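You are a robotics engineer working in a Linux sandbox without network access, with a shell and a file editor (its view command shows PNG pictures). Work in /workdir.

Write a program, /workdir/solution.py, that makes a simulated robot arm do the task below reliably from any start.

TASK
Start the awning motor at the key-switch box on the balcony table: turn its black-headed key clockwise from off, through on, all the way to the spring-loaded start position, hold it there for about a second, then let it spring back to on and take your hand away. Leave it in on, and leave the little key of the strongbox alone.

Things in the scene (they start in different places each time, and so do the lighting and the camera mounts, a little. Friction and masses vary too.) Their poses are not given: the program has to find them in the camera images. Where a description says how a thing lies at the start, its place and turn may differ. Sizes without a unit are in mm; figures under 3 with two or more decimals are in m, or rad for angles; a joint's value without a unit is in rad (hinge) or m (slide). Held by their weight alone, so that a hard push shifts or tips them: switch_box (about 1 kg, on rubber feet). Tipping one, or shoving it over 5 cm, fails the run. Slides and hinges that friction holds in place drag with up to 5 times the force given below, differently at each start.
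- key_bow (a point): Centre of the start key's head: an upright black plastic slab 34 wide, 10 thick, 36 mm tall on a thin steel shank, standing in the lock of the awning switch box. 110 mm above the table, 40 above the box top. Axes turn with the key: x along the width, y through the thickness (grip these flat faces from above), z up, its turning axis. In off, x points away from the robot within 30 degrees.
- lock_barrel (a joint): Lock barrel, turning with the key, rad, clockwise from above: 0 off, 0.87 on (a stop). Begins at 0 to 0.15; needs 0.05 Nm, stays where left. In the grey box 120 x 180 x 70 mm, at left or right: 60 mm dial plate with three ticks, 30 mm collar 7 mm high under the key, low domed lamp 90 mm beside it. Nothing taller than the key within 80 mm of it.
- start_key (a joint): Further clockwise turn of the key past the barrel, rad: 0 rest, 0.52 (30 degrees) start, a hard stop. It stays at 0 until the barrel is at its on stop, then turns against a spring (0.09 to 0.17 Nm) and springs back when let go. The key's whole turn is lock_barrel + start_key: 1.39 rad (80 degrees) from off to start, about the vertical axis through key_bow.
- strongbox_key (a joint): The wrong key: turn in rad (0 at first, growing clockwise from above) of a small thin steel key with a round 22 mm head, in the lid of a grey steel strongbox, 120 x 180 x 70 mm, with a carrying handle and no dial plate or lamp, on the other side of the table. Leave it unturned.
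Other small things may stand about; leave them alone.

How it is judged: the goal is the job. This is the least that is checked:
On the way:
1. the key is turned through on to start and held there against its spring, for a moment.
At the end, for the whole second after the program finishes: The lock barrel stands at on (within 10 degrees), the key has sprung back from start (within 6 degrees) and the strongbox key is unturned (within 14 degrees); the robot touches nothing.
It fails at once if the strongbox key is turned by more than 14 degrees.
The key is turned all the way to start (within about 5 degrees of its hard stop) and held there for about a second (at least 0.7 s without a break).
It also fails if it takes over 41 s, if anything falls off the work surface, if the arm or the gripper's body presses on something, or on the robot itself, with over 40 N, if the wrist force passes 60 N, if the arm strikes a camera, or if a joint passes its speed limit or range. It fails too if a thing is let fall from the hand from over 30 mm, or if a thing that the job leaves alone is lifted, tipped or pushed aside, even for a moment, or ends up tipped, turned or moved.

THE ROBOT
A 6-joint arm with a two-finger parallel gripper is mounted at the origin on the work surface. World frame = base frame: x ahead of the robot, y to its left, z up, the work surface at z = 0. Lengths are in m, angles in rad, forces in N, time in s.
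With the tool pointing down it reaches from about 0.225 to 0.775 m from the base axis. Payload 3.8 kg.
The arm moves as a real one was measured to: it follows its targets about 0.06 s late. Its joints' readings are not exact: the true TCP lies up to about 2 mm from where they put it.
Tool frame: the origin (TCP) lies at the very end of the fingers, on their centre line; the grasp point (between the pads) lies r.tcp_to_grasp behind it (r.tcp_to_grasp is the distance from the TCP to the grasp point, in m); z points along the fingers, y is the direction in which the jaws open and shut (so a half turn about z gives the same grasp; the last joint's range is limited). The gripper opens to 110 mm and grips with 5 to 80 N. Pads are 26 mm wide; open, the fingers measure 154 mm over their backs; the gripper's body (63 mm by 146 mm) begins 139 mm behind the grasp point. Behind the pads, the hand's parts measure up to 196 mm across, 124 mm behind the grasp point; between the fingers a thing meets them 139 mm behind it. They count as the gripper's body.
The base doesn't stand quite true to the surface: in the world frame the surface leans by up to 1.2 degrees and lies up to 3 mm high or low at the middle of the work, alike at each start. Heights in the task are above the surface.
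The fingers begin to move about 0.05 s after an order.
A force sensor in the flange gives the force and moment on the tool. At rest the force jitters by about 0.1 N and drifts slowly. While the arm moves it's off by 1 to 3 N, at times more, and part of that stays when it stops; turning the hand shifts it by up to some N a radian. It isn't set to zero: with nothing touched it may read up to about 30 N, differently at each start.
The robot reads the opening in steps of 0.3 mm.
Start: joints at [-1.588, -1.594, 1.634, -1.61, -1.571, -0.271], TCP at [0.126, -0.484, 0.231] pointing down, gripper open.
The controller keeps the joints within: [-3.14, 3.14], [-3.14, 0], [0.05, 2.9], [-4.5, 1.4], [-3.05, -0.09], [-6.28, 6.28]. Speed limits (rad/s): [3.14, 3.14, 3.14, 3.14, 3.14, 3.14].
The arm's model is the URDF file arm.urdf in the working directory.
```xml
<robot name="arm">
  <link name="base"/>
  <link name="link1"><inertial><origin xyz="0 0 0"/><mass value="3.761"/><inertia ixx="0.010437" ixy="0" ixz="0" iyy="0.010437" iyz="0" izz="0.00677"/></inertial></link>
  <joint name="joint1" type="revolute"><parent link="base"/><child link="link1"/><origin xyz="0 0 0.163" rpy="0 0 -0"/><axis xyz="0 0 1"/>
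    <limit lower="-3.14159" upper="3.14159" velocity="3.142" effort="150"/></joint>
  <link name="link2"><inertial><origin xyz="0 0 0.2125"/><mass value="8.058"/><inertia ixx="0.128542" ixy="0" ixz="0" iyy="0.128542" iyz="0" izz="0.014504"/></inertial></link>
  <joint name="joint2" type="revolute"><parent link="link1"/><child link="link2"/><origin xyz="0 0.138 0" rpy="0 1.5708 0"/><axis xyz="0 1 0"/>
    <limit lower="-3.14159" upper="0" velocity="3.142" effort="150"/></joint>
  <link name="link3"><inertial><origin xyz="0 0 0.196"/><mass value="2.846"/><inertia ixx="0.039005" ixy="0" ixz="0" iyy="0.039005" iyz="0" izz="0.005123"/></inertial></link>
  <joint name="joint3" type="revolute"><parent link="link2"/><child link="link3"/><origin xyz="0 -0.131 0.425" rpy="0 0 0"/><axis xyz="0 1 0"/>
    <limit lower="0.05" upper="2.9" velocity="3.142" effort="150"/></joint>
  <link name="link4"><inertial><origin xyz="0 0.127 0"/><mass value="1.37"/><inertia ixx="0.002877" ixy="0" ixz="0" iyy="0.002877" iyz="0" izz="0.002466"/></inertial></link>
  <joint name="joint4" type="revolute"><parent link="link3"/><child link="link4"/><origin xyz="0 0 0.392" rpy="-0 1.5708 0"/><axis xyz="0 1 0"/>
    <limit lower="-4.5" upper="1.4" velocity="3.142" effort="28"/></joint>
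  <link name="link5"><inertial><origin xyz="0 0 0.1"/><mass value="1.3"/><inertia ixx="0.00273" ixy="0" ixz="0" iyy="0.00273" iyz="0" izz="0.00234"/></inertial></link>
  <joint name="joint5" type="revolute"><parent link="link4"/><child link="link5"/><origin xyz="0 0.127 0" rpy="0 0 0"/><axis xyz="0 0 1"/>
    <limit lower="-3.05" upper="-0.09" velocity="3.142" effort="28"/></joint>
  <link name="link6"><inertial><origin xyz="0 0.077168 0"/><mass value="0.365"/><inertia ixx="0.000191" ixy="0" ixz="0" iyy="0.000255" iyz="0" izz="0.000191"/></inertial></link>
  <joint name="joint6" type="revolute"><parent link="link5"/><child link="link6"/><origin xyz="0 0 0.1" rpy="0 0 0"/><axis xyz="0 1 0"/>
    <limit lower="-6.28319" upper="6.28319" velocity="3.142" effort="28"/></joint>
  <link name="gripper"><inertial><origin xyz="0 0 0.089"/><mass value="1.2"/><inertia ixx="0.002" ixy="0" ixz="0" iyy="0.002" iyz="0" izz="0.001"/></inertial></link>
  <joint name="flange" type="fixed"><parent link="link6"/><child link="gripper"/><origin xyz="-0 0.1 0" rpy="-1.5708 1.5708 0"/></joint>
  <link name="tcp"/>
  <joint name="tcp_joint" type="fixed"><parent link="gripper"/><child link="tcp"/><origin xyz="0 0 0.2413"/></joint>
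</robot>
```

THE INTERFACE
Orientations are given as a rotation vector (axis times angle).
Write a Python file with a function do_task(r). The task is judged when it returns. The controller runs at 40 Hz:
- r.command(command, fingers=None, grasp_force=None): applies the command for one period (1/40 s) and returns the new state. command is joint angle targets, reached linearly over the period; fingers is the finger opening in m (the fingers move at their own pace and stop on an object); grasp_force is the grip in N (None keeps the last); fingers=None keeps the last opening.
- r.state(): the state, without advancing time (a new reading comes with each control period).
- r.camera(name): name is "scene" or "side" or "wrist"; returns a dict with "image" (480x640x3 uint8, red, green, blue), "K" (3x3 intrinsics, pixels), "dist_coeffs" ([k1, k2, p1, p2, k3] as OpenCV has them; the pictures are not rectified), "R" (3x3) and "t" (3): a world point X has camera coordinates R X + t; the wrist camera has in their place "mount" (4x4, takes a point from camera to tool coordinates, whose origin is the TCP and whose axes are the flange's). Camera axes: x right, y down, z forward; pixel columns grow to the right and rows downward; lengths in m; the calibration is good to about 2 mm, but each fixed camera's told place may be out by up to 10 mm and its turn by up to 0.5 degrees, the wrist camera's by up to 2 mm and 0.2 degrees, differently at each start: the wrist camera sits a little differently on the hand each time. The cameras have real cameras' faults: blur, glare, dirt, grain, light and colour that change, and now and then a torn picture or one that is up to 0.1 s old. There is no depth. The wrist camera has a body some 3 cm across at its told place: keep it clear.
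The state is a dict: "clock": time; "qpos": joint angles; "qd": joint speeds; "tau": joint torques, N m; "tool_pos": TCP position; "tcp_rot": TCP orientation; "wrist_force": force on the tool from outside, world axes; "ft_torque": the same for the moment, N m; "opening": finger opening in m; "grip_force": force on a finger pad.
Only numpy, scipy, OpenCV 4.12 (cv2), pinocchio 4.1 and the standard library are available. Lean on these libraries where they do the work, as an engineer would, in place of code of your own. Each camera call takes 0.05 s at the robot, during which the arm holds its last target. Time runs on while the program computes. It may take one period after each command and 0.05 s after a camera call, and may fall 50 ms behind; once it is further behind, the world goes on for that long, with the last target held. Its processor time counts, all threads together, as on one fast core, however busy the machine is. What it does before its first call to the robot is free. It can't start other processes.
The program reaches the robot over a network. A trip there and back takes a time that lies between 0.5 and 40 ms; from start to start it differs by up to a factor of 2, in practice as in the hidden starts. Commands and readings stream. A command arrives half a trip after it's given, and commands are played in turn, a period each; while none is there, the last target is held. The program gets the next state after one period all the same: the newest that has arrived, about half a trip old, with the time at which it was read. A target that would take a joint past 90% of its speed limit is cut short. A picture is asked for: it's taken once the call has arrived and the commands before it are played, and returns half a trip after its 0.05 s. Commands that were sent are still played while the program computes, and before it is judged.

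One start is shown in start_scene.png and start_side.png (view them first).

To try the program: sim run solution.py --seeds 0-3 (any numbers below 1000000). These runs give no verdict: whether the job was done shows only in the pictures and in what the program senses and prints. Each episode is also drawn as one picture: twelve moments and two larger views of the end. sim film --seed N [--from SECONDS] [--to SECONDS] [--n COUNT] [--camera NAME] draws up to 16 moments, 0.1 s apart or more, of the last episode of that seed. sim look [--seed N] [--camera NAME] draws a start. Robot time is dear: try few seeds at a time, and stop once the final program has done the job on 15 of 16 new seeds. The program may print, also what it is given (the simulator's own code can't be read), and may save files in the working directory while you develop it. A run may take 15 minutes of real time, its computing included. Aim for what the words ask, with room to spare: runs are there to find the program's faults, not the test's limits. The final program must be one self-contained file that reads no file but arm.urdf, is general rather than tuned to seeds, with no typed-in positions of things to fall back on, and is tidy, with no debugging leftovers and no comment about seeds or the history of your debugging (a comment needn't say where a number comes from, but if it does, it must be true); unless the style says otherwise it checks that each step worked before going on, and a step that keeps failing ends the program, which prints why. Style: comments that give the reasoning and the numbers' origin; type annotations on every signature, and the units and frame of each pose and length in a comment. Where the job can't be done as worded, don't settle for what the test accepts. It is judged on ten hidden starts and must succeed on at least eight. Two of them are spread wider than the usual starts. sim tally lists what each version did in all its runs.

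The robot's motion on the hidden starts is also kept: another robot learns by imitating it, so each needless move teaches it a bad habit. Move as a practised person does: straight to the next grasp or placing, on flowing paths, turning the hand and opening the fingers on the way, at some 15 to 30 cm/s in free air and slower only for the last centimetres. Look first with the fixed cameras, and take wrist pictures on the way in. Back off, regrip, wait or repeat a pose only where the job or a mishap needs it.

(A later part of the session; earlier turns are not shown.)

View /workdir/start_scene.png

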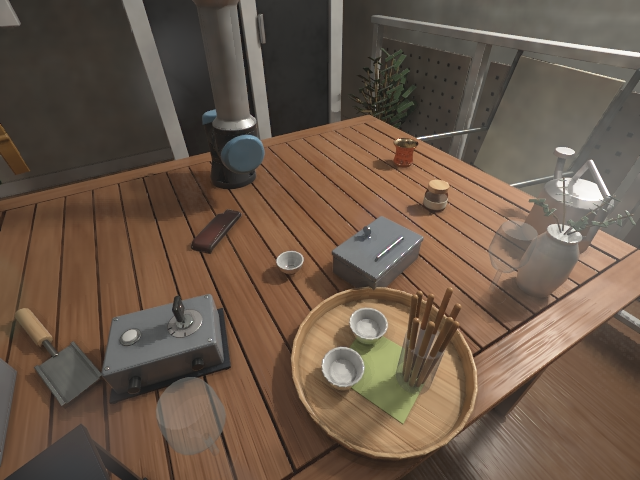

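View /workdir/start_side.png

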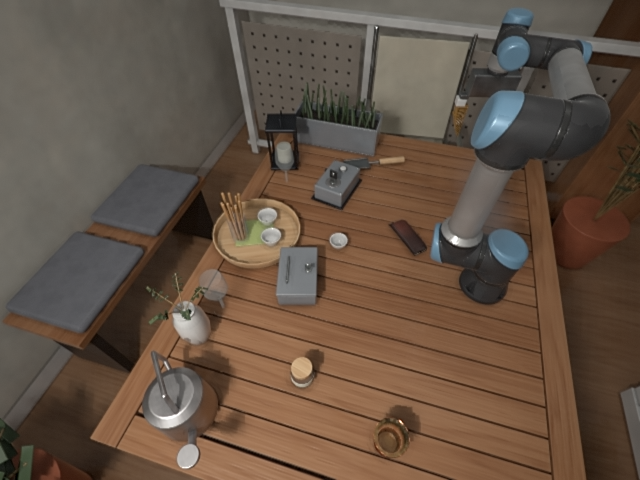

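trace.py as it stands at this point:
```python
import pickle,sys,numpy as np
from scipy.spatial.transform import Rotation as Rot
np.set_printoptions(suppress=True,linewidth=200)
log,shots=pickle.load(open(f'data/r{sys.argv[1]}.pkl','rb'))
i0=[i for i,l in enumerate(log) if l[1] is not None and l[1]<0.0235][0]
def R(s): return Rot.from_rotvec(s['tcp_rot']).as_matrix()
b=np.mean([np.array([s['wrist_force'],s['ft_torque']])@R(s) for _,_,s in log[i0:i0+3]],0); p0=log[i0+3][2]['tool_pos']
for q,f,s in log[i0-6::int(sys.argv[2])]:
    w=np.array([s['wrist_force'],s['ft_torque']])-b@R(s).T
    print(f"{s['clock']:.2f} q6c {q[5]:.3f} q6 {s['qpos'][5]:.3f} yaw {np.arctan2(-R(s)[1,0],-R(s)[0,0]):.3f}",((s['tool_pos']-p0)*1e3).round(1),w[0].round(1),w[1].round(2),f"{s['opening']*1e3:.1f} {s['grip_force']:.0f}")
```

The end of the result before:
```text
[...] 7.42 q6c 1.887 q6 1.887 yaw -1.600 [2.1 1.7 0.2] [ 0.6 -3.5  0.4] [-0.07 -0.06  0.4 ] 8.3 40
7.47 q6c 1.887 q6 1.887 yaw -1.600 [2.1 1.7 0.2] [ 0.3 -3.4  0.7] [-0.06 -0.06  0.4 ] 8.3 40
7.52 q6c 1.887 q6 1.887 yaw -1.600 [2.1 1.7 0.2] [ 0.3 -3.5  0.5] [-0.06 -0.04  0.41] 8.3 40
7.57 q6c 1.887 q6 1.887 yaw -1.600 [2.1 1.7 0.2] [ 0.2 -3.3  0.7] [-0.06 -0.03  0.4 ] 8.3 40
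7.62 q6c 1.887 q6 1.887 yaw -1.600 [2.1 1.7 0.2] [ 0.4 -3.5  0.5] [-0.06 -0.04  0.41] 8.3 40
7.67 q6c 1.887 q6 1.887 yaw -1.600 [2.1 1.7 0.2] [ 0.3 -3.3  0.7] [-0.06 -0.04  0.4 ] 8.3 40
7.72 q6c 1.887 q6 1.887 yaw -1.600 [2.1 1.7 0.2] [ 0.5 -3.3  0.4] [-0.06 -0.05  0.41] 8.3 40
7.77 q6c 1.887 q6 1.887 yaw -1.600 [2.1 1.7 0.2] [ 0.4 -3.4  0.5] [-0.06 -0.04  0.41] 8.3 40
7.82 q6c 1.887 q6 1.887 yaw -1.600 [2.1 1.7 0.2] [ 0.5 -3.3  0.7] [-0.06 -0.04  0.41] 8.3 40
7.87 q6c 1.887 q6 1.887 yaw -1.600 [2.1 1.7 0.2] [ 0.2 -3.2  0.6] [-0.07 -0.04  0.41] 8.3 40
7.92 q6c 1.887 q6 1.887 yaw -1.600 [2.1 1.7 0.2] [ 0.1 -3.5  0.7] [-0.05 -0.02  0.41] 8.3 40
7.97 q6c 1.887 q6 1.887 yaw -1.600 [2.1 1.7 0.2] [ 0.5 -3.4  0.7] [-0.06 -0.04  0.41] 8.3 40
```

```bash
cd /workdir; python3 trace.py 5 3 | head -75; echo; python3 trace.py 6 3; echo; python3 trace.py 7 4
```

```text
3.58 q6c -0.416 q6 -0.416 yaw -0.097 [-0.  0. 10.] [ 0.3 -0.  -0.2] [-0.   -0.01  0.01] 34.0 0
3.65 q6c -0.416 q6 -0.416 yaw -0.097 [-0.1  0.1  3.7] [-0.2  0.7 -1.1] [0.02 0.   0.  ] 30.8 0
3.73 q6c -0.416 q6 -0.416 yaw -0.097 [-0.   0.   0.8] [0.4 0.2 0.1] [ 0.   -0.02  0.01] 27.5 0
3.80 q6c -0.416 q6 -0.416 yaw -0.097 [0. 0. 0.] [-0.2 -0.3  0.4] [-0.01 -0.   -0.01] 24.3 0
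3.88 q6c -0.416 q6 -0.416 yaw -0.097 [ 0.1 -0.   0. ] [-0.1 -0.3  0.6] [-0.02  0.01 -0.01] 19.8 0
3.95 q6c -0.416 q6 -0.416 yaw -0.097 [ 0.1 -0.1  0.1] [-0.6 -0.2  0.5] [-0.01  0.   -0.02] 15.4 0
4.03 q6c -0.416 q6 -0.416 yaw -0.097 [ 0.1 -0.1  0.1] [-0.4 -0.3  0.6] [-0.01  0.   -0.01] 12.4 0
4.10 q6c -0.416 q6 -0.416 yaw -0.097 [ 0.1 -0.   0.1] [-0.2  0.7  1.1] [ 0.19  0.   -0.02] 9.8 6
4.17 q6c -0.416 q6 -0.416 yaw -0.097 [0.1 0.  0.1] [-0.4  0.3  0.9] [ 0.07 -0.   -0.03] 8.0 40
4.25 q6c -0.409 q6 -0.415 yaw -0.098 [0.1 0.  0.1] [-0.4  0.5  0.7] [-0.02 -0.   -0.  ] 8.0 40
4.33 q6c -0.383 q6 -0.407 yaw -0.106 [ 0.1 -0.   0.1] [0.2 0.3 0.7] [-0.05 -0.06  0.07] 8.0 40
4.40 q6c -0.330 q6 -0.378 yaw -0.134 [ 0.1 -0.   0.1] [1.2 0.1 0.9] [-0.17 -0.1   0.11] 8.0 40
4.47 q6c -0.251 q6 -0.324 yaw -0.189 [ 0.1 -0.1  0.1] [1.  0.9 0.2] [-0.31 -0.09  0.14] 8.0 40
4.55 q6c -0.157 q6 -0.244 yaw -0.269 [ 0.1 -0.3  0.1] [ 1.4 -1.1  0.3] [-0.49 -0.04  0.17] 8.3 40
4.62 q6c -0.060 q6 -0.151 yaw -0.363 [ 0.1 -0.4  0.1] [ 3.4 -0.   0.5] [-0.57  0.03  0.23] 8.3 40
4.70 q6c 0.036 q6 -0.054 yaw -0.459 [ 0.1 -0.6  0.1] [ 3.2 -0.8  1. ] [-0.55  0.14  0.27] 8.3 40
4.78 q6c 0.133 q6 0.042 yaw -0.556 [ 0.  -0.8  0.1] [ 3.5 -0.8  1.2] [-0.5   0.18  0.33] 8.3 40
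4.85 q6c 0.230 q6 0.139 yaw -0.654 [-0.1 -1.   0.1] [ 4.3 -0.2  1. ] [-0.44  0.2   0.37] 8.3 40
4.92 q6c 0.327 q6 0.236 yaw -0.751 [-0.2 -1.1  0.1] [ 5.5 -0.8  1.1] [-0.44  0.26  0.41] 8.0 40
5.00 q6c 0.423 q6 0.333 yaw -0.848 [-0.3 -1.3  0.1] [ 6.2 -1.3  1.8] [-0.43  0.3   0.46] 8.0 40
5.08 q6c 0.520 q6 0.429 yaw -0.945 [-0.4 -1.4  0.1] [ 7.3 -1.2  1.9] [-0.44  0.34  0.55] 8.3 40
5.15 q6c 0.520 q6 0.507 yaw -1.023 [-0.5 -1.5  0.1] [ 8.6 -1.9  3. ] [-0.22  0.26  0.55] 8.6 26
5.22 q6c 0.520 q6 0.519 yaw -1.035 [-0.4 -1.5  0.1] [11.2 -3.2  0.7] [-0.43 -0.68  0.48] 12.7 1
5.30 q6c 0.520 q6 0.520 yaw -1.036 [-0.2 -1.4  0.1] [11.7 -2.5  0.6] [-0.18 -0.71  0.46] 18.4 0
5.38 q6c 0.520 q6 0.520 yaw -1.036 [-0.2 -1.4  0.1] [11.2 -2.5  0.8] [-0.18 -0.72  0.47] 24.3 0
5.45 q6c 0.520 q6 0.520 yaw -1.036 [-0.2 -1.4  0.1] [11.7 -2.7  0.7] [-0.18 -0.71  0.47] 30.2 0
5.53 q6c 0.520 q6 0.520 yaw -1.036 [-0.3 -1.4  0.2] [11.4 -2.5  0.4] [-0.18 -0.73  0.48] 39.7 0
5.60 q6c 0.520 q6 0.520 yaw -1.036 [-0.4 -1.3  1.3] [12.  -2.9 -0.7] [-0.18 -0.73  0.5 ] 55.4 0
5.67 q6c 0.520 q6 0.520 yaw -1.036 [-0.5 -1.3  5.5] [11.5 -3.1 -1.6] [-0.14 -0.74  0.5 ] 59.2 0
5.75 q6c 0.520 q6 0.520 yaw -1.036 [-0.5 -1.3 13.9] [11.6 -2.  -1. ] [-0.15 -0.71  0.47] 59.8 0
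5.83 q6c 0.520 q6 0.520 yaw -1.036 [-0.4 -1.3 26.2] [11.2 -2.8  0.7] [-0.15 -0.72  0.47] 60.1 0
5.90 q6c 0.520 q6 0.520 yaw -1.036 [-0.3 -1.4 40.9] [11.2 -2.8  0.5] [-0.14 -0.72  0.48] 60.1 0
5.97 q6c 0.520 q6 0.520 yaw -1.036 [-0.1 -1.4 55.4] [11.5 -2.8  0.9] [-0.16 -0.74  0.49] 60.1 0
6.05 q6c 0.520 q6 0.520 yaw -1.036 [-0.  -1.5 67.5] [12.4 -3.   1. ] [-0.15 -0.77  0.49] 60.1 0
6.12 q6c 0.520 q6 0.520 yaw -1.036 [ 0.  -1.5 75.5] [11.4 -2.3  1.1] [-0.14 -0.72  0.47] 60.1 0
6.20 q6c 0.520 q6 0.520 yaw -1.036 [-0.  -1.5 79.4] [10.9 -2.8  0.9] [-0.15 -0.72  0.47] 60.1 0
6.34 q6c 0.520 q6 0.520 yaw -1.036 [-0.2 -1.4 80.2] [11.4 -2.7  0. ] [-0.15 -0.74  0.47] 60.1 0
6.42 q6c 0.520 q6 0.520 yaw -1.036 [-0.2 -1.4 79.9] [11.4 -2.3  0.4] [-0.14 -0.73  0.47] 59.2 0
6.49 q6c 0.517 q6 0.520 yaw -1.036 [-0.2 -1.4 78.4] [11.9 -2.6  0.9] [-0.15 -0.75  0.48] 56.8 0
6.57 q6c 0.506 q6 0.516 yaw -1.032 [-0.2 -1.4 74.2] [11.6 -2.7  1.4] [-0.18 -0.73  0.46] 53.6 0
6.64 q6c 0.481 q6 0.504 yaw -1.020 [-0.5 -1.3 66.6] [11.8 -2.4  1.7] [-0.18 -0.74  0.48] 50.6 0
6.72 q6c 0.445 q6 0.478 yaw -0.994 [-0.8 -1.1 56.4] [10.4 -2.7  1.7] [-0.15 -0.68  0.44] 47.4 0
6.79 q6c 0.408 q6 0.443 yaw -0.959 [-1.1 -0.9 44.9] [10.3 -2.4 -0. ] [-0.14 -0.68  0.44] 44.1 0
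6.87 q6c 0.377 q6 0.406 yaw -0.922 [-1.3 -0.9 33.4] [10.  -1.  -0.3] [-0.13 -0.62  0.42] 41.1 0
6.94 q6c 0.361 q6 0.377 yaw -0.893 [-1.3 -0.8 22. ] [10.  -0.8 -0.5] [-0.07 -0.63  0.42] 37.9 0
7.02 q6c 0.359 q6 0.362 yaw -0.878 [-1.5 -0.8 12. ] [10.1 -1.6 -0.7] [-0.09 -0.61  0.41] 34.6 0
7.09 q6c 0.359 q6 0.359 yaw -0.876 [-1.6 -0.7  4.7] [ 9.3 -1.8 -0.1] [-0.12 -0.61  0.39] 31.7 0
7.17 q6c 0.359 q6 0.359 yaw -0.875 [-1.6 -0.7  0.8] [ 9.  -1.4 -0. ] [-0.11 -0.61  0.4 ] 28.4 0
7.24 q6c 0.359 q6 0.359 yaw -0.875 [-1.5 -0.8 -0.5] [ 9.4 -1.3  0.1] [-0.1  -0.61  0.4 ] 25.2 0
7.32 q6c 0.359 q6 0.359 yaw -0.875 [-1.4 -0.8 -0.6] [ 9.5 -1.5  0.7] [-0.12 -0.61  0.39] 21.3 0
7.39 q6c 0.359 q6 0.359 yaw -0.875 [-1.4 -0.8 -0.5] [ 9.5 -1.7  0.1] [-0.11 -0.6   0.4 ] 16.6 0
7.47 q6c 0.359 q6 0.359 yaw -0.875 [-1.3 -0.8 -0.5] [ 9.4 -1.8  0.4] [-0.11 -0.6   0.4 ] 13.3 0
7.54 q6c 0.359 q6 0.359 yaw -0.875 [-1.3 -0.8 -0.5] [10.1 -0.8  0.5] [ 0.14 -0.89  0.38] 10.7 1
7.62 q6c 0.359 q6 0.359 yaw -0.875 [-1.2 -0.7 -0.5] [10.3 -1.2  0.1] [ 0.03 -0.81  0.33] 8.3 39
7.69 q6c 0.362 q6 0.360 yaw -0.875 [-1.2 -0.7 -0.5] [ 9.8 -1.   0.3] [-0.02 -0.67  0.33] 8.3 40
7.77 q6c 0.380 q6 0.364 yaw -0.880 [-1.2 -0.7 -0.5] [10.1 -1.   0.5] [-0.03 -0.63  0.39] 8.3 40
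7.84 q6c 0.424 q6 0.385 yaw -0.900 [-1.2 -0.7 -0.5] [10.1 -1.6  0.2] [-0.06 -0.65  0.49] 8.0 40
7.92 q6c 0.495 q6 0.430 yaw -0.946 [-1.2 -0.7 -0.5] [10.9 -1.8  0.6] [-0.18 -0.58  0.54] 8.0 40
7.99 q6c 0.585 q6 0.502 yaw -1.017 [-1.2 -0.7 -0.5] [11.4 -2.5  0.6] [-0.26 -0.54  0.6 ] 8.0 40
8.07 q6c 0.681 q6 0.592 yaw -1.107 [-1.3 -0.7 -0.5] [11.7 -3.4  1.3] [-0.38 -0.43  0.65] 8.0 40
8.14 q6c 0.767 q6 0.686 yaw -1.202 [-1.3 -0.8 -0.5] [12.3 -4.6  1. ] [-0.47 -0.35  0.68] 8.0 40
8.22 q6c 0.833 q6 0.770 yaw -1.286 [-1.4 -0.8 -0.5] [12.  -5.8  0.5] [-0.54 -0.34  0.72] 8.0 40
8.29 q6c 0.875 q6 0.834 yaw -1.350 [-1.5 -0.9 -0.5] [12.9 -5.8  1.2] [-0.54 -0.36  0.75] 8.0 40
8.37 q6c 0.896 q6 0.874 yaw -1.390 [-1.5 -0.9 -0.5] [13.4 -6.4  1.5] [-0.53 -0.4   0.77] 8.0 40
8.44 q6c 0.904 q6 0.896 yaw -1.412 [-1.5 -0.9 -0.5] [13.2 -6.2  1.3] [-0.47 -0.39  0.77] 8.0 40
8.52 q6c 0.904 q6 0.903 yaw -1.419 [-1.5 -0.9 -0.5] [13.3 -6.1  1.4] [-0.46 -0.41  0.77] 8.0 40
8.59 q6c 0.904 q6 0.904 yaw -1.420 [-1.5 -0.9 -0.5] [13.2 -6.1  1.7] [-0.44 -0.43  0.78] 8.0 40
8.67 q6c 0.904 q6 0.904 yaw -1.420 [-1.5 -0.9 -0.5] [13.5 -6.2  1.4] [-0.44 -0.42  0.78] 8.0 40
8.74 q6c 0.904 q6 0.904 yaw -1.420 [-1.5 -0.9 -0.5] [13.3 -6.2  1.3] [-0.45 -0.43  0.78] 8.0 40
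8.82 q6c 0.904 q6 0.904 yaw -1.420 [-1.5 -0.9 -0.5] [13.4 -6.2  1.7] [-0.45 -0.43  0.77] 8.0 40
8.89 q6c 0.904 q6 0.904 yaw -1.420 [-1.5 -0.9 -0.5] [13.5 -6.3  1.6] [-0.45 -0.43  0.77] 8.0 40
8.97 q6c 0.904 q6 0.904 yaw -1.420 [-1.5 -0.9 -0.5] [13.2 -6.2  1.6] [-0.44 -0.42  0.77] 8.0 40
9.04 q6c 0.904 q6 0.904 yaw -1.420 [-1.5 -0.9 -0.5] [13.4 -6.2  1.3] [-0.46 -0.42  0.77] 8.0 40
9.12 q6c 0.904 q6 0.904 yaw -1.420 [-1.5 -0.9 -0.5] [13.5 -6.2  1.7] [-0.45 -0.42  0.78] 8.0 40
9.19 q6c 0.904 q6 0.904 yaw -1.420 [-1.5 -0.9 -0.5] [13.5 -6.2  1.6] [-0.46 -0.42  0.77] 8.0 40

4.85 q6c 0.433 q6 0.432 yaw -0.132 [-0.  -0.   9.9] [ 0.5  0.2 -0.4] [ 0.01 -0.02  0.  ] 33.7 0
4.92 q6c 0.433 q6 0.433 yaw -0.133 [-0.1 -0.   3.6] [ 0.7 -0.2 -0.8] [-0.02 -0.   -0.01] 30.5 0
5.00 q6c 0.433 q6 0.433 yaw -0.133 [-0.  -0.   0.7] [ 0.2 -0.1 -0.3] [-0.01  0.   -0.  ] 27.2 0
5.08 q6c 0.433 q6 0.433 yaw -0.133 [0. 0. 0.] [ 0.3 -0.1  0.1] [-0.01 -0.01  0.  ] 24.3 0
5.15 q6c 0.433 q6 0.433 yaw -0.133 [0.1 0.  0.1] [ 0.2  0.2 -0. ] [-0. -0.  0.] 19.8 0
5.22 q6c 0.433 q6 0.433 yaw -0.133 [0.1 0.  0.1] [ 0.1 -0.2  0.3] [-0.   -0.01  0.  ] 15.4 0
5.30 q6c 0.433 q6 0.433 yaw -0.133 [0.1 0.  0.1] [ 0.2 -0.   0.4] [-0.    0.01  0.01] 12.4 0
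5.38 q6c 0.433 q6 0.433 yaw -0.133 [0.1 0.1 0.2] [0.4 1.2 0. ] [ 0.32 -0.07  0.06] 9.8 7
5.45 q6c 0.433 q6 0.433 yaw -0.132 [0.1 0.2 0.2] [0.3 0.8 0.4] [ 0.1  -0.01  0.09] 8.3 40
5.53 q6c 0.439 q6 0.433 yaw -0.133 [0.1 0.2 0.2] [-0.   0.9  0.7] [0.07 0.04 0.1 ] 8.3 40
5.60 q6c 0.464 q6 0.441 yaw -0.141 [0.1 0.2 0.1] [-0.   0.6  0.4] [0.11 0.05 0.09] 8.3 40
5.67 q6c 0.517 q6 0.469 yaw -0.169 [0.1 0.3 0.2] [0.8 1.3 0.8] [ 0.17 -0.01  0.11] 8.3 40
5.75 q6c 0.594 q6 0.523 yaw -0.223 [0.1 0.3 0.2] [-0.8  1.1  0.4] [ 0.25 -0.05  0.15] 8.3 40
5.83 q6c 0.687 q6 0.601 yaw -0.301 [0.1 0.4 0.2] [-0.8  0.2 -0.1] [ 0.3  -0.11  0.13] 8.3 40
5.90 q6c 0.782 q6 0.693 yaw -0.392 [0.2 0.5 0.2] [-0.8  0.5 -0.5] [ 0.33 -0.15  0.13] 8.3 40
5.97 q6c 0.877 q6 0.788 yaw -0.487 [0.2 0.6 0.2] [-1.6  0.4 -0.2] [ 0.33 -0.18  0.12] 8.3 40
6.05 q6c 0.973 q6 0.883 yaw -0.582 [0.3 0.7 0.2] [-2.3 -0.6  0.2] [ 0.29 -0.18  0.11] 8.3 40
6.12 q6c 1.068 q6 0.978 yaw -0.677 [0.3 0.8 0.2] [-3.1 -1.1 -0.1] [ 0.29 -0.19  0.09] 8.3 40
6.20 q6c 1.163 q6 1.074 yaw -0.773 [0.4 0.9 0.2] [-4.1 -0.8  0.2] [ 0.27 -0.21  0.08] 8.3 40
6.28 q6c 1.258 q6 1.169 yaw -0.868 [0.5 1.  0.2] [-4.6 -1.3  0.1] [ 0.27 -0.21  0.06] 8.3 40
6.35 q6c 1.354 q6 1.264 yaw -0.963 [0.6 1.  0.2] [-5.3 -1.  -0.4] [ 0.23 -0.24  0.04] 8.3 40
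6.42 q6c 1.448 q6 1.359 yaw -1.058 [0.6 1.1 0.2] [-5.8 -0.7 -0.4] [ 0.21 -0.27  0.01] 8.3 40
6.50 q6c 1.533 q6 1.453 yaw -1.151 [0.7 1.2 0.2] [-6.8 -1.1 -1.1] [ 0.2  -0.28 -0.03] 8.3 40
6.58 q6c 1.599 q6 1.536 yaw -1.235 [0.8 1.2 0.2] [-7.  -1.2 -1. ] [ 0.15 -0.28 -0.02] 8.3 40
6.65 q6c 1.640 q6 1.600 yaw -1.298 [0.9 1.3 0.2] [-8.4 -1.4 -1.2] [ 0.09 -0.2  -0.04] 8.3 40
6.72 q6c 1.661 q6 1.640 yaw -1.338 [1.  1.3 0.2] [-7.8 -0.8 -0.6] [ 0.06 -0.18 -0.03] 8.3 40
6.80 q6c 1.673 q6 1.661 yaw -1.359 [1.  1.3 0.2] [-8.6 -1.  -0.4] [ 0.04 -0.11 -0.04] 8.3 40
6.88 q6c 1.684 q6 1.673 yaw -1.372 [1.  1.3 0.1] [-8.5 -1.2 -0.3] [ 0.04 -0.09 -0.03] 8.3 40
6.95 q6c 1.695 q6 1.685 yaw -1.383 [1.1 1.3 0.2] [-8.9 -1.  -0.1] [ 0.03 -0.09 -0.04] 8.3 40
7.03 q6c 1.707 q6 1.696 yaw -1.394 [1.  1.3 0.2] [-9.4 -1.2 -0.1] [-0.01 -0.06  0.02] 8.3 40
7.10 q6c 1.718 q6 1.707 yaw -1.406 [1.  1.3 0.2] [-9.6 -1.2 -0.1] [-0.   -0.04  0.13] 8.3 40
7.17 q6c 1.729 q6 1.718 yaw -1.417 [1.1 1.3 0.2] [-9.4 -1.7  0.2] [-0.02 -0.06  0.25] 8.6 40
7.25 q6c 1.733 q6 1.729 yaw -1.428 [1.1 1.3 0.2] [-9.2 -1.6 -0.2] [-0.16 -0.09  0.21] 8.6 40
7.33 q6c 1.733 q6 1.732 yaw -1.431 [1.1 1.2 0.2] [-9.4 -1.3 -0. ] [-0.14 -0.08  0.24] 8.6 40
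7.40 q6c 1.733 q6 1.732 yaw -1.431 [1.1 1.2 0.2] [-9.1 -1.5  0.2] [-0.13 -0.08  0.26] 8.6 40
7.47 q6c 1.733 q6 1.732 yaw -1.431 [1.1 1.2 0.2] [-9.3 -1.4 -0.2] [-0.13 -0.08  0.26] 8.6 40
7.55 q6c 1.733 q6 1.732 yaw -1.431 [1.1 1.2 0.1] [-9.1 -1.5 -0. ] [-0.1  -0.06  0.26] 8.6 40
7.62 q6c 1.733 q6 1.732 yaw -1.431 [1.1 1.2 0.2] [-9.2 -1.2  0.3] [-0.08 -0.04  0.26] 8.6 40
7.70 q6c 1.733 q6 1.732 yaw -1.431 [1.1 1.2 0.2] [-9.4 -1.2  0.3] [-0.07 -0.04  0.27] 8.6 40
7.78 q6c 1.733 q6 1.732 yaw -1.431 [1.1 1.2 0.2] [-9.1 -1.4  0.4] [-0.07 -0.04  0.26] 8.6 40
7.85 q6c 1.733 q6 1.732 yaw -1.431 [1.1 1.2 0.2] [-9.4 -1.1  0.1] [-0.06 -0.03  0.27] 8.6 40
7.92 q6c 1.733 q6 1.732 yaw -1.431 [1.1 1.2 0.2] [-8.9 -1.3 -0. ] [-0.07 -0.03  0.26] 8.6 40
8.00 q6c 1.733 q6 1.732 yaw -1.431 [1.1 1.2 0.2] [-9.3 -1.5  0.2] [-0.06 -0.04  0.25] 8.6 40
8.07 q6c 1.733 q6 1.732 yaw -1.431 [1.1 1.2 0.2] [-9.2 -1.2  0.2] [-0.06 -0.04  0.27] 8.6 40
8.15 q6c 1.733 q6 1.732 yaw -1.431 [1.1 1.2 0.2] [-9.4 -1.2  0.3] [-0.06 -0.04  0.26] 8.6 40
8.22 q6c 1.733 q6 1.733 yaw -1.431 [1.1 1.2 0.2] [-10.2  -0.9   0.7] [ 0.13  0.24 -0.1 ] 11.5 4
8.30 q6c 1.733 q6 1.733 yaw -1.431 [1.  1.1 0.1] [-10.7  -2.6   0.4] [-0.38  0.38 -0.13] 16.6 3
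8.38 q6c 1.733 q6 1.733 yaw -1.431 [1.  1.1 0.1] [-11.1  -0.6   0.4] [ 0.28  0.52 -0.16] 22.5 2
8.45 q6c 1.733 q6 1.733 yaw -1.431 [1.  1.2 0.1] [-10.3  -1.6   0.6] [-0.06  0.29 -0.23] 28.4 0
8.53 q6c 1.733 q6 1.733 yaw -1.431 [1.1 1.1 0.2] [-10.5  -1.4   0.2] [-0.06  0.29 -0.22] 34.6 0
8.60 q6c 1.733 q6 1.733 yaw -1.431 [1.  1.1 0.7] [-10.6  -1.4  -0.2] [-0.05  0.29 -0.23] 52.4 0
8.68 q6c 1.733 q6 1.733 yaw -1.431 [0.8 1.1 3.7] [-10.1  -1.7  -1.3] [-0.04  0.32 -0.23] 58.3 0
8.75 q6c 1.733 q6 1.733 yaw -1.431 [ 0.8  1.  10.6] [-10.6  -1.7  -0.8] [-0.04  0.32 -0.22] 59.8 0
8.82 q6c 1.733 q6 1.733 yaw -1.431 [ 0.8  1.  21.7] [-10.4  -1.6  -1.1] [-0.06  0.31 -0.24] 59.8 0
8.90 q6c 1.733 q6 1.733 yaw -1.431 [ 0.9  1.1 35.9] [-10.6  -2.   -0.4] [-0.04  0.31 -0.22] 60.1 0
8.97 q6c 1.733 q6 1.733 yaw -1.431 [ 1.1  1.1 50.8] [-10.2  -1.3   0.2] [-0.04  0.31 -0.21] 60.1 0
9.05 q6c 1.733 q6 1.733 yaw -1.431 [ 1.2  1.2 63.9] [-10.3  -2.1   1.2] [-0.04  0.32 -0.23] 60.1 0
9.12 q6c 1.733 q6 1.733 yaw -1.431 [ 1.3  1.2 73.5] [-10.2  -1.5   1.2] [-0.04  0.31 -0.23] 60.1 0
9.20 q6c 1.733 q6 1.733 yaw -1.431 [ 1.3  1.2 78.6] [-10.5  -2.2   0.9] [-0.05  0.34 -0.24] 60.1 0

3.34 q6c -0.581 q6 -0.581 yaw -0.086 [-0.   0.   9.7] [ 0.1  0.  -0.8] [ 0.    0.   -0.01] 34.0 0
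3.44 q6c -0.581 q6 -0.581 yaw -0.086 [-0.1  0.1  2.4] [-0.2  0.5 -0.2] [ 0.01 -0.   -0.01] 29.6 0
3.54 q6c -0.581 q6 -0.581 yaw -0.086 [-0.   0.   0.1] [-0.1  0.1  0.3] [ 0. -0. -0.] 25.5 0
3.64 q6c -0.581 q6 -0.581 yaw -0.086 [ 0.1 -0.1  0.1] [-0.4  0.3  0.3] [-0.  0.  0.] 19.8 0
3.74 q6c -0.581 q6 -0.581 yaw -0.086 [ 0.1 -0.1  0.1] [-0.4  0.3  0.2] [-0.    0.01 -0.  ] 14.2 0
3.84 q6c -0.581 q6 -0.581 yaw -0.086 [ 0.1 -0.2  0.1] [-0.4 -2.5 -0.3] [-0.88  0.08  0.02] 10.7 1
3.94 q6c -0.582 q6 -0.581 yaw -0.086 [ 0.1 -0.6  0.2] [-0.2 -1.4 -0.6] [-0.73  0.06  0.07] 8.3 40
4.04 q6c -0.570 q6 -0.580 yaw -0.088 [ 0.1 -0.8  0.1] [-0.2  0.8  0.2] [-0.02  0.1   0.1 ] 8.3 40
4.14 q6c -0.518 q6 -0.557 yaw -0.111 [ 0.  -0.8  0.1] [-0.3  0.4  0.7] [0.05 0.06 0.1 ] 8.3 40
4.24 q6c -0.420 q6 -0.491 yaw -0.177 [ 0.  -0.7  0.1] [0.6 0.3 0.5] [0.08 0.01 0.12] 8.3 40
4.34 q6c -0.294 q6 -0.383 yaw -0.285 [ 0.1 -0.7  0.1] [1.9 1.1 0.3] [ 0.2  -0.06  0.15] 8.3 40
4.44 q6c -0.166 q6 -0.257 yaw -0.411 [ 0.1 -0.5  0.1] [4.4 1.2 0.2] [ 0.31 -0.17  0.18] 8.3 40
4.54 q6c -0.038 q6 -0.129 yaw -0.539 [ 0.2 -0.4  0.1] [4.  0.6 1.1] [ 0.28 -0.2   0.19] 8.3 40
4.64 q6c 0.090 q6 -0.000 yaw -0.667 [ 0.3 -0.3  0.1] [4.7 0.1 0.1] [ 0.15 -0.24  0.28] 8.3 40
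4.74 q6c 0.218 q6 0.128 yaw -0.795 [ 0.3 -0.3  0.1] [ 5.8 -1.1  0.3] [ 0.13 -0.22  0.3 ] 8.3 40
4.84 q6c 0.346 q6 0.256 yaw -0.923 [ 0.4 -0.2  0.1] [ 6.5 -1.7  0.3] [ 0.15 -0.22  0.28] 8.3 40
4.94 q6c 0.474 q6 0.384 yaw -1.050 [ 0.5 -0.1  0.1] [ 7.  -2.8  0.6] [ 0.11 -0.25  0.28] 8.3 40
5.04 q6c 0.596 q6 0.511 yaw -1.178 [ 0.6 -0.1  0.1] [ 8.3 -3.5  0.4] [ 0.08 -0.26  0.27] 8.3 40
5.14 q6c 0.689 q6 0.626 yaw -1.292 [ 0.7 -0.   0.1] [ 8.3 -4.9  0.5] [ 0.04 -0.25  0.26] 8.3 40
5.24 q6c 0.740 q6 0.706 yaw -1.372 [ 0.8 -0.   0.1] [ 8.4 -5.5  0.2] [ 0.01 -0.19  0.25] 8.3 40
5.34 q6c 0.760 q6 0.746 yaw -1.412 [ 0.8 -0.   0.1] [ 8.4 -6.3  0.5] [ 0.01 -0.12  0.25] 8.3 40
5.44 q6c 0.775 q6 0.764 yaw -1.430 [ 0.9 -0.   0.1] [ 8.4 -5.8  0.7] [ 0.02 -0.08  0.24] 8.3 40
5.54 q6c 0.790 q6 0.779 yaw -1.445 [ 0.9 -0.   0.1] [ 8.  -5.6  0.5] [ 0.02 -0.08  0.24] 8.3 40
5.64 q6c 0.798 q6 0.794 yaw -1.460 [ 0.9 -0.   0.1] [ 8.2 -6.4  0.4] [-0.02 -0.03  0.3 ] 8.3 40
5.74 q6c 0.798 q6 0.797 yaw -1.463 [ 0.9 -0.   0.1] [ 8.4 -6.5  0.8] [-0.02 -0.03  0.34] 8.3 40
5.84 q6c 0.798 q6 0.797 yaw -1.463 [ 0.9 -0.   0.1] [ 8.4 -6.3  0.9] [-0.03 -0.04  0.35] 8.3 40
5.94 q6c 0.798 q6 0.797 yaw -1.463 [ 0.9 -0.   0.1] [ 8.3 -6.2  0.6] [-0.03 -0.04  0.35] 8.3 40
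6.04 q6c 0.798 q6 0.797 yaw -1.463 [ 0.9 -0.   0.1] [ 8.5 -6.3  0.9] [-0.02 -0.02  0.35] 8.3 40
6.14 q6c 0.798 q6 0.797 yaw -1.463 [ 0.9 -0.   0.1] [ 8.1 -6.3  0.8] [-0.02 -0.03  0.35] 8.3 40
6.24 q6c 0.798 q6 0.797 yaw -1.463 [ 0.9 -0.   0.1] [ 8.3 -6.3  0.8] [-0.02 -0.04  0.35] 8.3 40
6.34 q6c 0.798 q6 0.797 yaw -1.463 [ 0.9 -0.   0.1] [ 8.4 -6.2  0.8] [-0.02 -0.03  0.34] 8.3 40
6.44 q6c 0.798 q6 0.797 yaw -1.463 [ 0.9 -0.   0.1] [ 8.1 -6.2  0.7] [-0.02 -0.03  0.34] 8.3 40
6.54 q6c 0.798 q6 0.797 yaw -1.463 [ 0.9 -0.   0.1] [ 8.5 -6.3  0.4] [-0.03 -0.04  0.35] 8.3 40
6.64 q6c 0.798 q6 0.798 yaw -1.464 [ 0.9 -0.   0.1] [ 8.8 -8.4 -0.2] [-0.46 -0.12  0.11] 12.7 3
6.74 q6c 0.798 q6 0.798 yaw -1.464 [ 0.9 -0.2  0.1] [ 8.5 -8.8  0.1] [-0.55 -0.07  0.07] 20.4 2
6.84 q6c 0.798 q6 0.798 yaw -1.464 [ 0.9 -0.1  0.1] [ 9.1 -7.5  0.2] [-0.19 -0.21 -0.02] 28.1 0
6.94 q6c 0.798 q6 0.798 yaw -1.464 [ 0.9 -0.1  0.2] [ 8.9 -7.8  0.2] [-0.16 -0.21 -0.  ] 39.7 0
7.04 q6c 0.798 q6 0.798 yaw -1.464 [0.8 0.  2.3] [ 8.5 -7.1 -1. ] [-0.18 -0.21 -0.01] 57.4 0
7.14 q6c 0.798 q6 0.798 yaw -1.464 [ 0.7  0.1 10.6] [ 8.4 -7.4 -1.3] [-0.17 -0.2  -0.01] 59.8 0
7.24 q6c 0.798 q6 0.798 yaw -1.464 [ 0.7  0.  26.2] [ 8.6 -7.4 -0.5] [-0.18 -0.21 -0.01] 60.1 0
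7.34 q6c 0.798 q6 0.798 yaw -1.464 [ 0.9 -0.1 45.9] [ 8.8 -7.5  0.3] [-0.18 -0.2   0.  ] 60.1 0
7.44 q6c 0.798 q6 0.798 yaw -1.464 [ 1.1 -0.2 63.9] [ 8.6 -7.4  0.2] [-0.18 -0.21 -0.02] 60.1 0
7.54 q6c 0.798 q6 0.798 yaw -1.464 [ 1.1 -0.3 75.6] [ 8.3 -7.8  1.2] [-0.19 -0.2  -0.  ] 60.1 0
7.64 q6c 0.798 q6 0.798 yaw -1.464 [ 1.1 -0.2 79.9] [ 9.3 -7.2  0.5] [-0.18 -0.22 -0.01] 60.1 0
Exception ignored on flushing sys.stdout:
BrokenPipeError: [Errno 32] Broken pipe
```

```bash
cd /workdir; cat > bias.py <<'E'
import pickle,sys,numpy as np
from scipy.spatial.transform import Rotation as Rot
np.set_printoptions(suppress=True,linewidth=200,precision=2)
def R(s): return Rot.from_rotvec(s['tcp_rot']).as_matrix()
for sd in (5,6,7,2,0):
    log,shots=pickle.load(open(f'data/r{sd}.pkl','rb'))
    i0=[i for i,l in enumerate(log) if l[1] is not None and l[1]<0.0205][0]
    st=[l[2] for l in log]; print(sd)
    for i in list(range(0,i0-4,14))+[i0-4,len(st)-4]:
        w=np.mean([np.array([s['wrist_force'],s['ft_torque']])@R(s) for s in st[i:i+4]],0); s=st[i+2]
        print(f"  {s['clock']:.1f} yaw {np.arctan2(-R(s)[1,0],-R(s)[0,0]):.2f} q1 {s['qpos'][0]:.2f} q6 {s['qpos'][5]:.2f}",w[0],w[1], 'tau6',np.mean([s['tau'][5] for s in st[i:i+4]]).round(2))
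E
python3 bias.py; python3 - <<'E'
import pickle,numpy as np
log,_=pickle.load(open('/workdir/data/r6.pkl','rb'))
print([round(l[2]['tau'][5],2) for l in log[195::3]])
E
```

```text
5
  0.3 yaw -1.32 q1 -1.59 q6 -0.27 [-9.41 -0.84  1.85] [-0.01 -0.54 -0.3 ] tau6 0.01
  0.7 yaw -1.31 q1 -1.56 q6 -0.25 [-10.62  -1.49   1.92] [ 0.15 -0.69 -0.31] tau6 0.0
  1.0 yaw -1.14 q1 -1.42 q6 -0.27 [-8.2  -3.68  1.28] [ 0.11 -0.53 -0.25] tau6 -0.29
  1.4 yaw -0.82 q1 -1.22 q6 -0.41 [-8.46 -6.78  2.25] [ 0.36 -0.45 -0.11] tau6 -0.15
  1.7 yaw -0.45 q1 -0.99 q6 -0.55 [ -4.8  -10.69   1.65] [ 0.58 -0.25  0.08] tau6 0.07
  2.1 yaw -0.16 q1 -0.75 q6 -0.59 [ -2.48 -11.88   1.2 ] [ 0.69 -0.05  0.23] tau6 0.38
  2.4 yaw -0.07 q1 -0.53 q6 -0.46 [ -1.48 -11.54   0.34] [ 0.42 -0.23  0.27] tau6 -0.53
  2.8 yaw -0.07 q1 -0.51 q6 -0.44 [ -0.41 -12.56   1.97] [0.73 0.   0.28] tau6 0.03
  3.2 yaw -0.08 q1 -0.51 q6 -0.44 [ -0.96 -13.03   0.21] [ 0.73 -0.02  0.27] tau6 0.09
  3.5 yaw -0.10 q1 -0.51 q6 -0.42 [ -1.04 -12.64   2.58] [ 0.72 -0.02  0.26] tau6 -0.06
  3.7 yaw -0.10 q1 -0.51 q6 -0.42 [ -1.07 -12.21   2.33] [ 0.72 -0.02  0.26] tau6 0.01
  10.4 yaw -1.42 q1 -0.52 q6 0.90 [-9.24  0.83  1.11] [-0.12 -0.54 -0.33] tau6 0.0
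6
  0.3 yaw -1.32 q1 -1.59 q6 -0.27 [11.19 -1.39 -1.15] [ 0.01  0.3  -0.29] tau6 -0.0
  0.7 yaw -1.31 q1 -1.57 q6 -0.25 [10.14 -2.25 -1.08] [ 0.15  0.14 -0.27] tau6 0.08
  1.0 yaw -1.25 q1 -1.47 q6 -0.22 [11.7  -1.17 -0.9 ] [ 0.    0.31 -0.29] tau6 -0.04
  1.4 yaw -1.10 q1 -1.31 q6 -0.21 [11.64  0.39 -1.32] [-0.03  0.33 -0.33] tau6 0.04
  1.7 yaw -0.90 q1 -1.09 q6 -0.19 [12.48  1.37 -1.2 ] [-0.07  0.33 -0.37] tau6 0.11
  2.1 yaw -0.68 q1 -0.80 q6 -0.12 [12.69  3.51 -1.08] [-0.14  0.35 -0.43] tau6 0.12
  2.4 yaw -0.46 q1 -0.48 q6 -0.02 [12.17  5.51 -1.08] [-0.19  0.32 -0.46] tau6 0.08
  2.8 yaw -0.26 q1 -0.19 q6 0.07 [11.13  6.46 -0.88] [-0.23  0.31 -0.48] tau6 0.06
  3.1 yaw -0.13 q1 0.04 q6 0.16 [10.77  8.84 -1.72] [-0.26  0.29 -0.47] tau6 0.15
  3.5 yaw -0.08 q1 0.21 q6 0.29 [10.26  8.72 -1.64] [-0.28  0.27 -0.48] tau6 0.17
  3.8 yaw -0.07 q1 0.30 q6 0.38 [10.3   9.32 -0.3 ] [-0.41  0.22 -0.49] tau6 -0.15
  4.2 yaw -0.08 q1 0.30 q6 0.38 [ 9.98  8.77 -1.96] [-0.29  0.25 -0.48] tau6 -0.01
  4.6 yaw -0.10 q1 0.30 q6 0.40 [10.87  8.16 -1.78] [-0.27  0.29 -0.49] tau6 0.08
  5.0 yaw -0.13 q1 0.30 q6 0.43 [10.69  8.23 -0.47] [-0.27  0.28 -0.48] tau6 -0.02
  5.0 yaw -0.13 q1 0.30 q6 0.43 [10.93  8.1  -0.86] [-0.27  0.28 -0.48] tau6 -0.02
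  9.2 yaw -1.43 q1 0.30 q6 1.73 [10.32 -2.38 -1.93] [ 0.04  0.28 -0.24] tau6 -0.0
7
  0.3 yaw -1.32 q1 -1.59 q6 -0.27 [-7.88  0.27 -0.8 ] [ 0.01 -0.17 -0.06] tau6 0.02
  0.7 yaw -1.31 q1 -1.55 q6 -0.25 [-8.2  -1.52 -0.39] [ 0.18 -0.27 -0.06] tau6 -0.06
  1.0 yaw -1.10 q1 -1.40 q6 -0.30 [-7.69 -2.05 -0.71] [ 0.04 -0.16 -0.07] tau6 -0.39
  1.4 yaw -0.71 q1 -1.20 q6 -0.49 [-4.78 -4.84 -0.64] [ 0.11 -0.11 -0.08] tau6 -0.16
  1.7 yaw -0.31 q1 -0.97 q6 -0.66 [-1.78 -6.9  -1.53] [ 0.14 -0.03 -0.08] tau6 0.22
  2.1 yaw -0.09 q1 -0.74 q6 -0.66 [-0.49 -5.82 -1.48] [ 0.09 -0.03 -0.06] tau6 0.54
  2.4 yaw -0.07 q1 -0.66 q6 -0.59 [ 0.31 -5.51  0.01] [ 0.14  0.01 -0.06] tau6 -0.03
  2.8 yaw -0.08 q1 -0.66 q6 -0.59 [ 0.18 -5.63 -1.92] [ 0.14  0.03 -0.05] tau6 -0.0
  3.2 yaw -0.08 q1 -0.67 q6 -0.58 [-0.25 -6.23 -0.99] [ 0.17  0.   -0.06] tau6 0.02
  3.5 yaw -0.09 q1 -0.67 q6 -0.58 [ 0.26 -6.16 -0.62] [ 0.16  0.02 -0.06] tau6 0.02
  7.6 yaw -1.46 q1 -0.67 q6 0.80 [-7.98  1.84 -1.75] [-0.03 -0.18 -0.05] tau6 -0.01
2
  0.3 yaw -1.32 q1 -1.59 q6 -0.27 [-2.7  -0.92 11.42] [0.17 0.03 0.04] tau6 0.01
  0.7 yaw -1.31 q1 -1.56 q6 -0.25 [-3.58 -1.95 11.5 ] [ 0.3  -0.11  0.06] tau6 0.12
  1.1 yaw -1.26 q1 -1.45 q6 -0.19 [-2.93 -1.27 10.9 ] [0.16 0.04 0.04] tau6 0.03
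  1.4 yaw -1.15 q1 -1.29 q6 -0.14 [-3.17 -1.61 12.33] [0.17 0.04 0.04] tau6 0.07
  1.8 yaw -0.99 q1 -1.06 q6 -0.07 [-2.54 -1.88 11.83] [0.17 0.03 0.03] tau6 0.12
  2.1 yaw -0.81 q1 -0.78 q6 0.03 [-1.64 -1.59 11.71] [0.16 0.03 0.03] tau6 0.1
  2.5 yaw -0.62 q1 -0.49 q6 0.13 [-0.27 -1.74 11.42] [0.17 0.03 0.01] tau6 0.05
  2.8 yaw -0.45 q1 -0.22 q6 0.23 [ 0.25 -1.27 12.34] [0.17 0.02 0.01] tau6 0.04
  3.1 yaw -0.33 q1 -0.01 q6 0.31 [-0.31 -1.47 11.35] [0.17 0.01 0.  ] tau6 0.08
  3.5 yaw -0.26 q1 0.15 q6 0.41 [ 0.37 -1.12 11.09] [0.17 0.01 0.  ] tau6 0.15
  3.9 yaw -0.25 q1 0.27 q6 0.52 [-0.16  0.79  9.46] [-0.13 -0.08 -0.  ] tau6 -0.23
  4.2 yaw -0.25 q1 0.29 q6 0.54 [ 0.5  -1.18 11.39] [ 0.17  0.   -0.  ] tau6 -0.02
  4.6 yaw -0.25 q1 0.29 q6 0.54 [-0.33 -0.87 10.06] [ 0.15 -0.02  0.  ] tau6 0.15
  5.0 yaw -0.29 q1 0.28 q6 0.58 [ 0.17 -1.39 12.12] [0.18 0.01 0.  ] tau6 -0.14
  5.2 yaw -0.29 q1 0.28 q6 0.58 [-0.03 -1.41 11.96] [ 0.17  0.01 -0.  ] tau6 0.01
  9.2 yaw -1.60 q1 0.29 q6 1.89 [-3.5  -0.31 11.2 ] [0.17 0.04 0.06] tau6 -0.0
0
  0.3 yaw -1.32 q1 -1.59 q6 -0.27 [ 6.4   6.07 13.24] [-0.32  0.18  0.08] tau6 -0.01
  0.7 yaw -1.31 q1 -1.56 q6 -0.25 [ 6.07  4.49 13.33] [-0.18  0.06  0.08] tau6 0.14
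  1.0 yaw -1.25 q1 -1.45 q6 -0.20 [ 6.65  5.83 13.46] [-0.32  0.18  0.08] tau6 -0.05
  1.4 yaw -1.10 q1 -1.28 q6 -0.18 [ 6.98  5.86 13.73] [-0.32  0.18  0.07] tau6 0.03
  1.7 yaw -0.89 q1 -1.05 q6 -0.16 [ 5.79  5.56 13.67] [-0.3   0.16  0.07] tau6 0.03
  2.1 yaw -0.64 q1 -0.77 q6 -0.13 [ 5.28  4.99 13.31] [-0.28  0.15  0.06] tau6 0.02
  2.4 yaw -0.38 q1 -0.49 q6 -0.11 [ 4.99  4.22 13.86] [-0.26  0.14  0.06] tau6 -0.03
  2.8 yaw -0.14 q1 -0.25 q6 -0.11 [ 4.32  4.1  14.32] [-0.24  0.13  0.05] tau6 -0.02
  3.1 yaw 0.07 q1 -0.04 q6 -0.11 [ 4.76  3.49 13.46] [-0.22  0.13  0.05] tau6 0.02
  3.5 yaw 0.22 q1 0.12 q6 -0.10 [ 4.91  3.16 13.31] [-0.22  0.14  0.05] tau6 0.13
  3.8 yaw 0.27 q1 0.24 q6 -0.03 [ 5.01  2.23 13.05] [-0.2   0.14  0.06] tau6 0.18
  4.2 yaw 0.27 q1 0.32 q6 0.05 [ 3.54  3.06 13.29] [-0.43 -0.13  0.06] tau6 -0.23
  4.6 yaw 0.27 q1 0.32 q6 0.05 [ 4.96  2.59 13.1 ] [-0.2   0.13  0.05] tau6 -0.01
  5.0 yaw 0.26 q1 0.32 q6 0.06 [ 4.49  2.67 12.45] [-0.19  0.13  0.05] tau6 0.12
  5.3 yaw 0.24 q1 0.32 q6 0.08 [ 4.75  2.63 14.26] [-0.21  0.13  0.05] tau6 -0.03
  5.4 yaw 0.24 q1 0.32 q6 0.08 [ 5.05  2.91 13.54] [-0.2   0.13  0.05] tau6 -0.01
  9.7 yaw -1.08 q1 0.32 q6 1.39 [ 5.62  5.73 12.41] [-0.31  0.15  0.06] tau6 0.0
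[np.float64(-0.02), np.float64(-0.01), np.float64(0.03), np.float64(0.1), np.float64(0.37), np.float64(0.92), np.float64(1.25), np.float64(1.36), np.float64(1.06), np.float64(0.6), np.float64(0.52), np.float64(0.51), np.float64(0.5), np.float64(0.47), np.float64(0.54), np.float64(0.49), np.float64(0.49), np.float64(0.14), np.float64(-0.34), np.float64(-0.63), np.float64(-0.5), np.float64(-0.15), np.float64(0.21), np.float64(0.22), np.float64(0.28), np.float64(0.45), np.float64(0.55), np.float64(-0.09), np.float64(0.45), np.float64(0.46), np.float64(0.48), np.float64(0.47), np.float64(0.51), np.float64(0.48), np.float64(0.5), np.float64(0.46), np.float64(0.49), np.float64(0.5), np.float64(0.46), np.float64(0.49), np.float64(0.12), np.float64(0.09), np.float64(0.04), np.float64(-0.0), np.float64(0.02), np.float64(-0.0), np.float64(0.07), np.float64(-0.0), np.float64(0.0), np.float64(0.04), np.float64(0.02), np.float64(0.0), np.float64(0.02), np.float64(0.03)]
```

```bash
cd /workdir; cat > bias2.py <<'E'
import pickle,sys,numpy as np
from scipy.spatial.transform import Rotation as Rot
from scipy.signal import savgol_filter
np.set_printoptions(suppress=True,linewidth=200,precision=2)
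def R(s): return Rot.from_rotvec(s['tcp_rot']).as_matrix()
for sd in range(8):
    log,shots=pickle.load(open(f'data/r{sd}.pkl','rb'))
    i0=[i for i,l in enumerate(log) if l[1] is not None and l[1]<0.0205][0]+3
    st=[l[2] for l in log]
    W=np.array([s['ft_torque']@R(s) for s in st]); y=np.array([np.arctan2(-R(s)[1,0],-R(s)[0,0]) for s in st]); P=np.array([s['tool_pos'] for s in st])
    acc=np.linalg.norm(savgol_filter(P[:i0,:2],9,2,deriv=2,delta=.025,axis=0),axis=1)
    w=1/(1+(acc/.1)**2); out=[]
    d=y-y[i0-1]
    for name,B,lam in (('lin',np.c_[d*0+1,d],0),('trig',np.c_[d*0+1,np.sin(d),1-np.cos(d)],0),('quad',np.c_[d*0+1,d,d*d],0)):
        c=np.linalg.lstsq(B[:i0]*w[:,None],W[:i0]*w[:,None],rcond=None)[0]
        r=W-B@c; r-=r[i0-4:i0].mean(0)
        out.append(f"{name} {r[-20:].mean(0)} rms {np.sqrt((r[:i0]**2*w[:,None]**2).sum()/(w**2).sum()/3):.3f}")
    print(sd,f"{y[i0]:.2f}->{y[-1]:.2f}",W[-20:].mean(0)-W[i0-4:i0].mean(0),*out)
E
python3 bias2.py
```

```text
0 0.24->-1.08 [-0.12  0.03  0.01] lin [-0.01 -0.01 -0.01] rms 0.011 trig [-0.01 -0.01 -0.01] rms 0.010 quad [-0.01 -0.01 -0.01] rms 0.010
1 0.15->-1.17 [-0.   -0.03  0.01] lin [-0. -0.  0.] rms 0.012 trig [-0.   -0.   -0.01] rms 0.011 quad [-0.   -0.   -0.02] rms 0.011
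2 -0.29->-1.60 [0.01 0.03 0.06] lin [ 0.01 -0.02 -0.  ] rms 0.009 trig [ 0.01  0.   -0.01] rms 0.008 quad [ 0.01  0.   -0.01] rms 0.008
3 0.13->-1.16 [-0.05 -0.02  0.03] lin [-0.   -0.01 -0.  ] rms 0.010 trig [-0.   -0.02 -0.  ] rms 0.009 quad [-0.   -0.02 -0.  ] rms 0.009
4 0.46->-0.91 [0.24 0.   0.08] lin [ 0.01  0.01 -0.  ] rms 0.024 trig [ 0. -0. -0.] rms 0.011 quad [ 0.01 -0.01 -0.  ] rms 0.011
5 -0.10->-1.42 [-0.86 -0.54 -0.61] lin [-0.15  0.17  0.04] rms 0.028 trig [-0.05  0.01 -0.01] rms 0.019 quad [-0.01  0.04  0.02] rms 0.019
6 -0.13->-1.43 [0.31 0.   0.24] lin [-0.   -0.06  0.04] rms 0.018 trig [ 0.01  0.01 -0.01] rms 0.011 quad [-0.01  0.01 -0.02] rms 0.011
7 -0.09->-1.46 [-0.18 -0.2   0.01] lin [-0.05  0.04  0.04] rms 0.011 trig [-0.01  0.   -0.02] rms 0.009 quad [-0.    0.02 -0.02] rms 0.009
```

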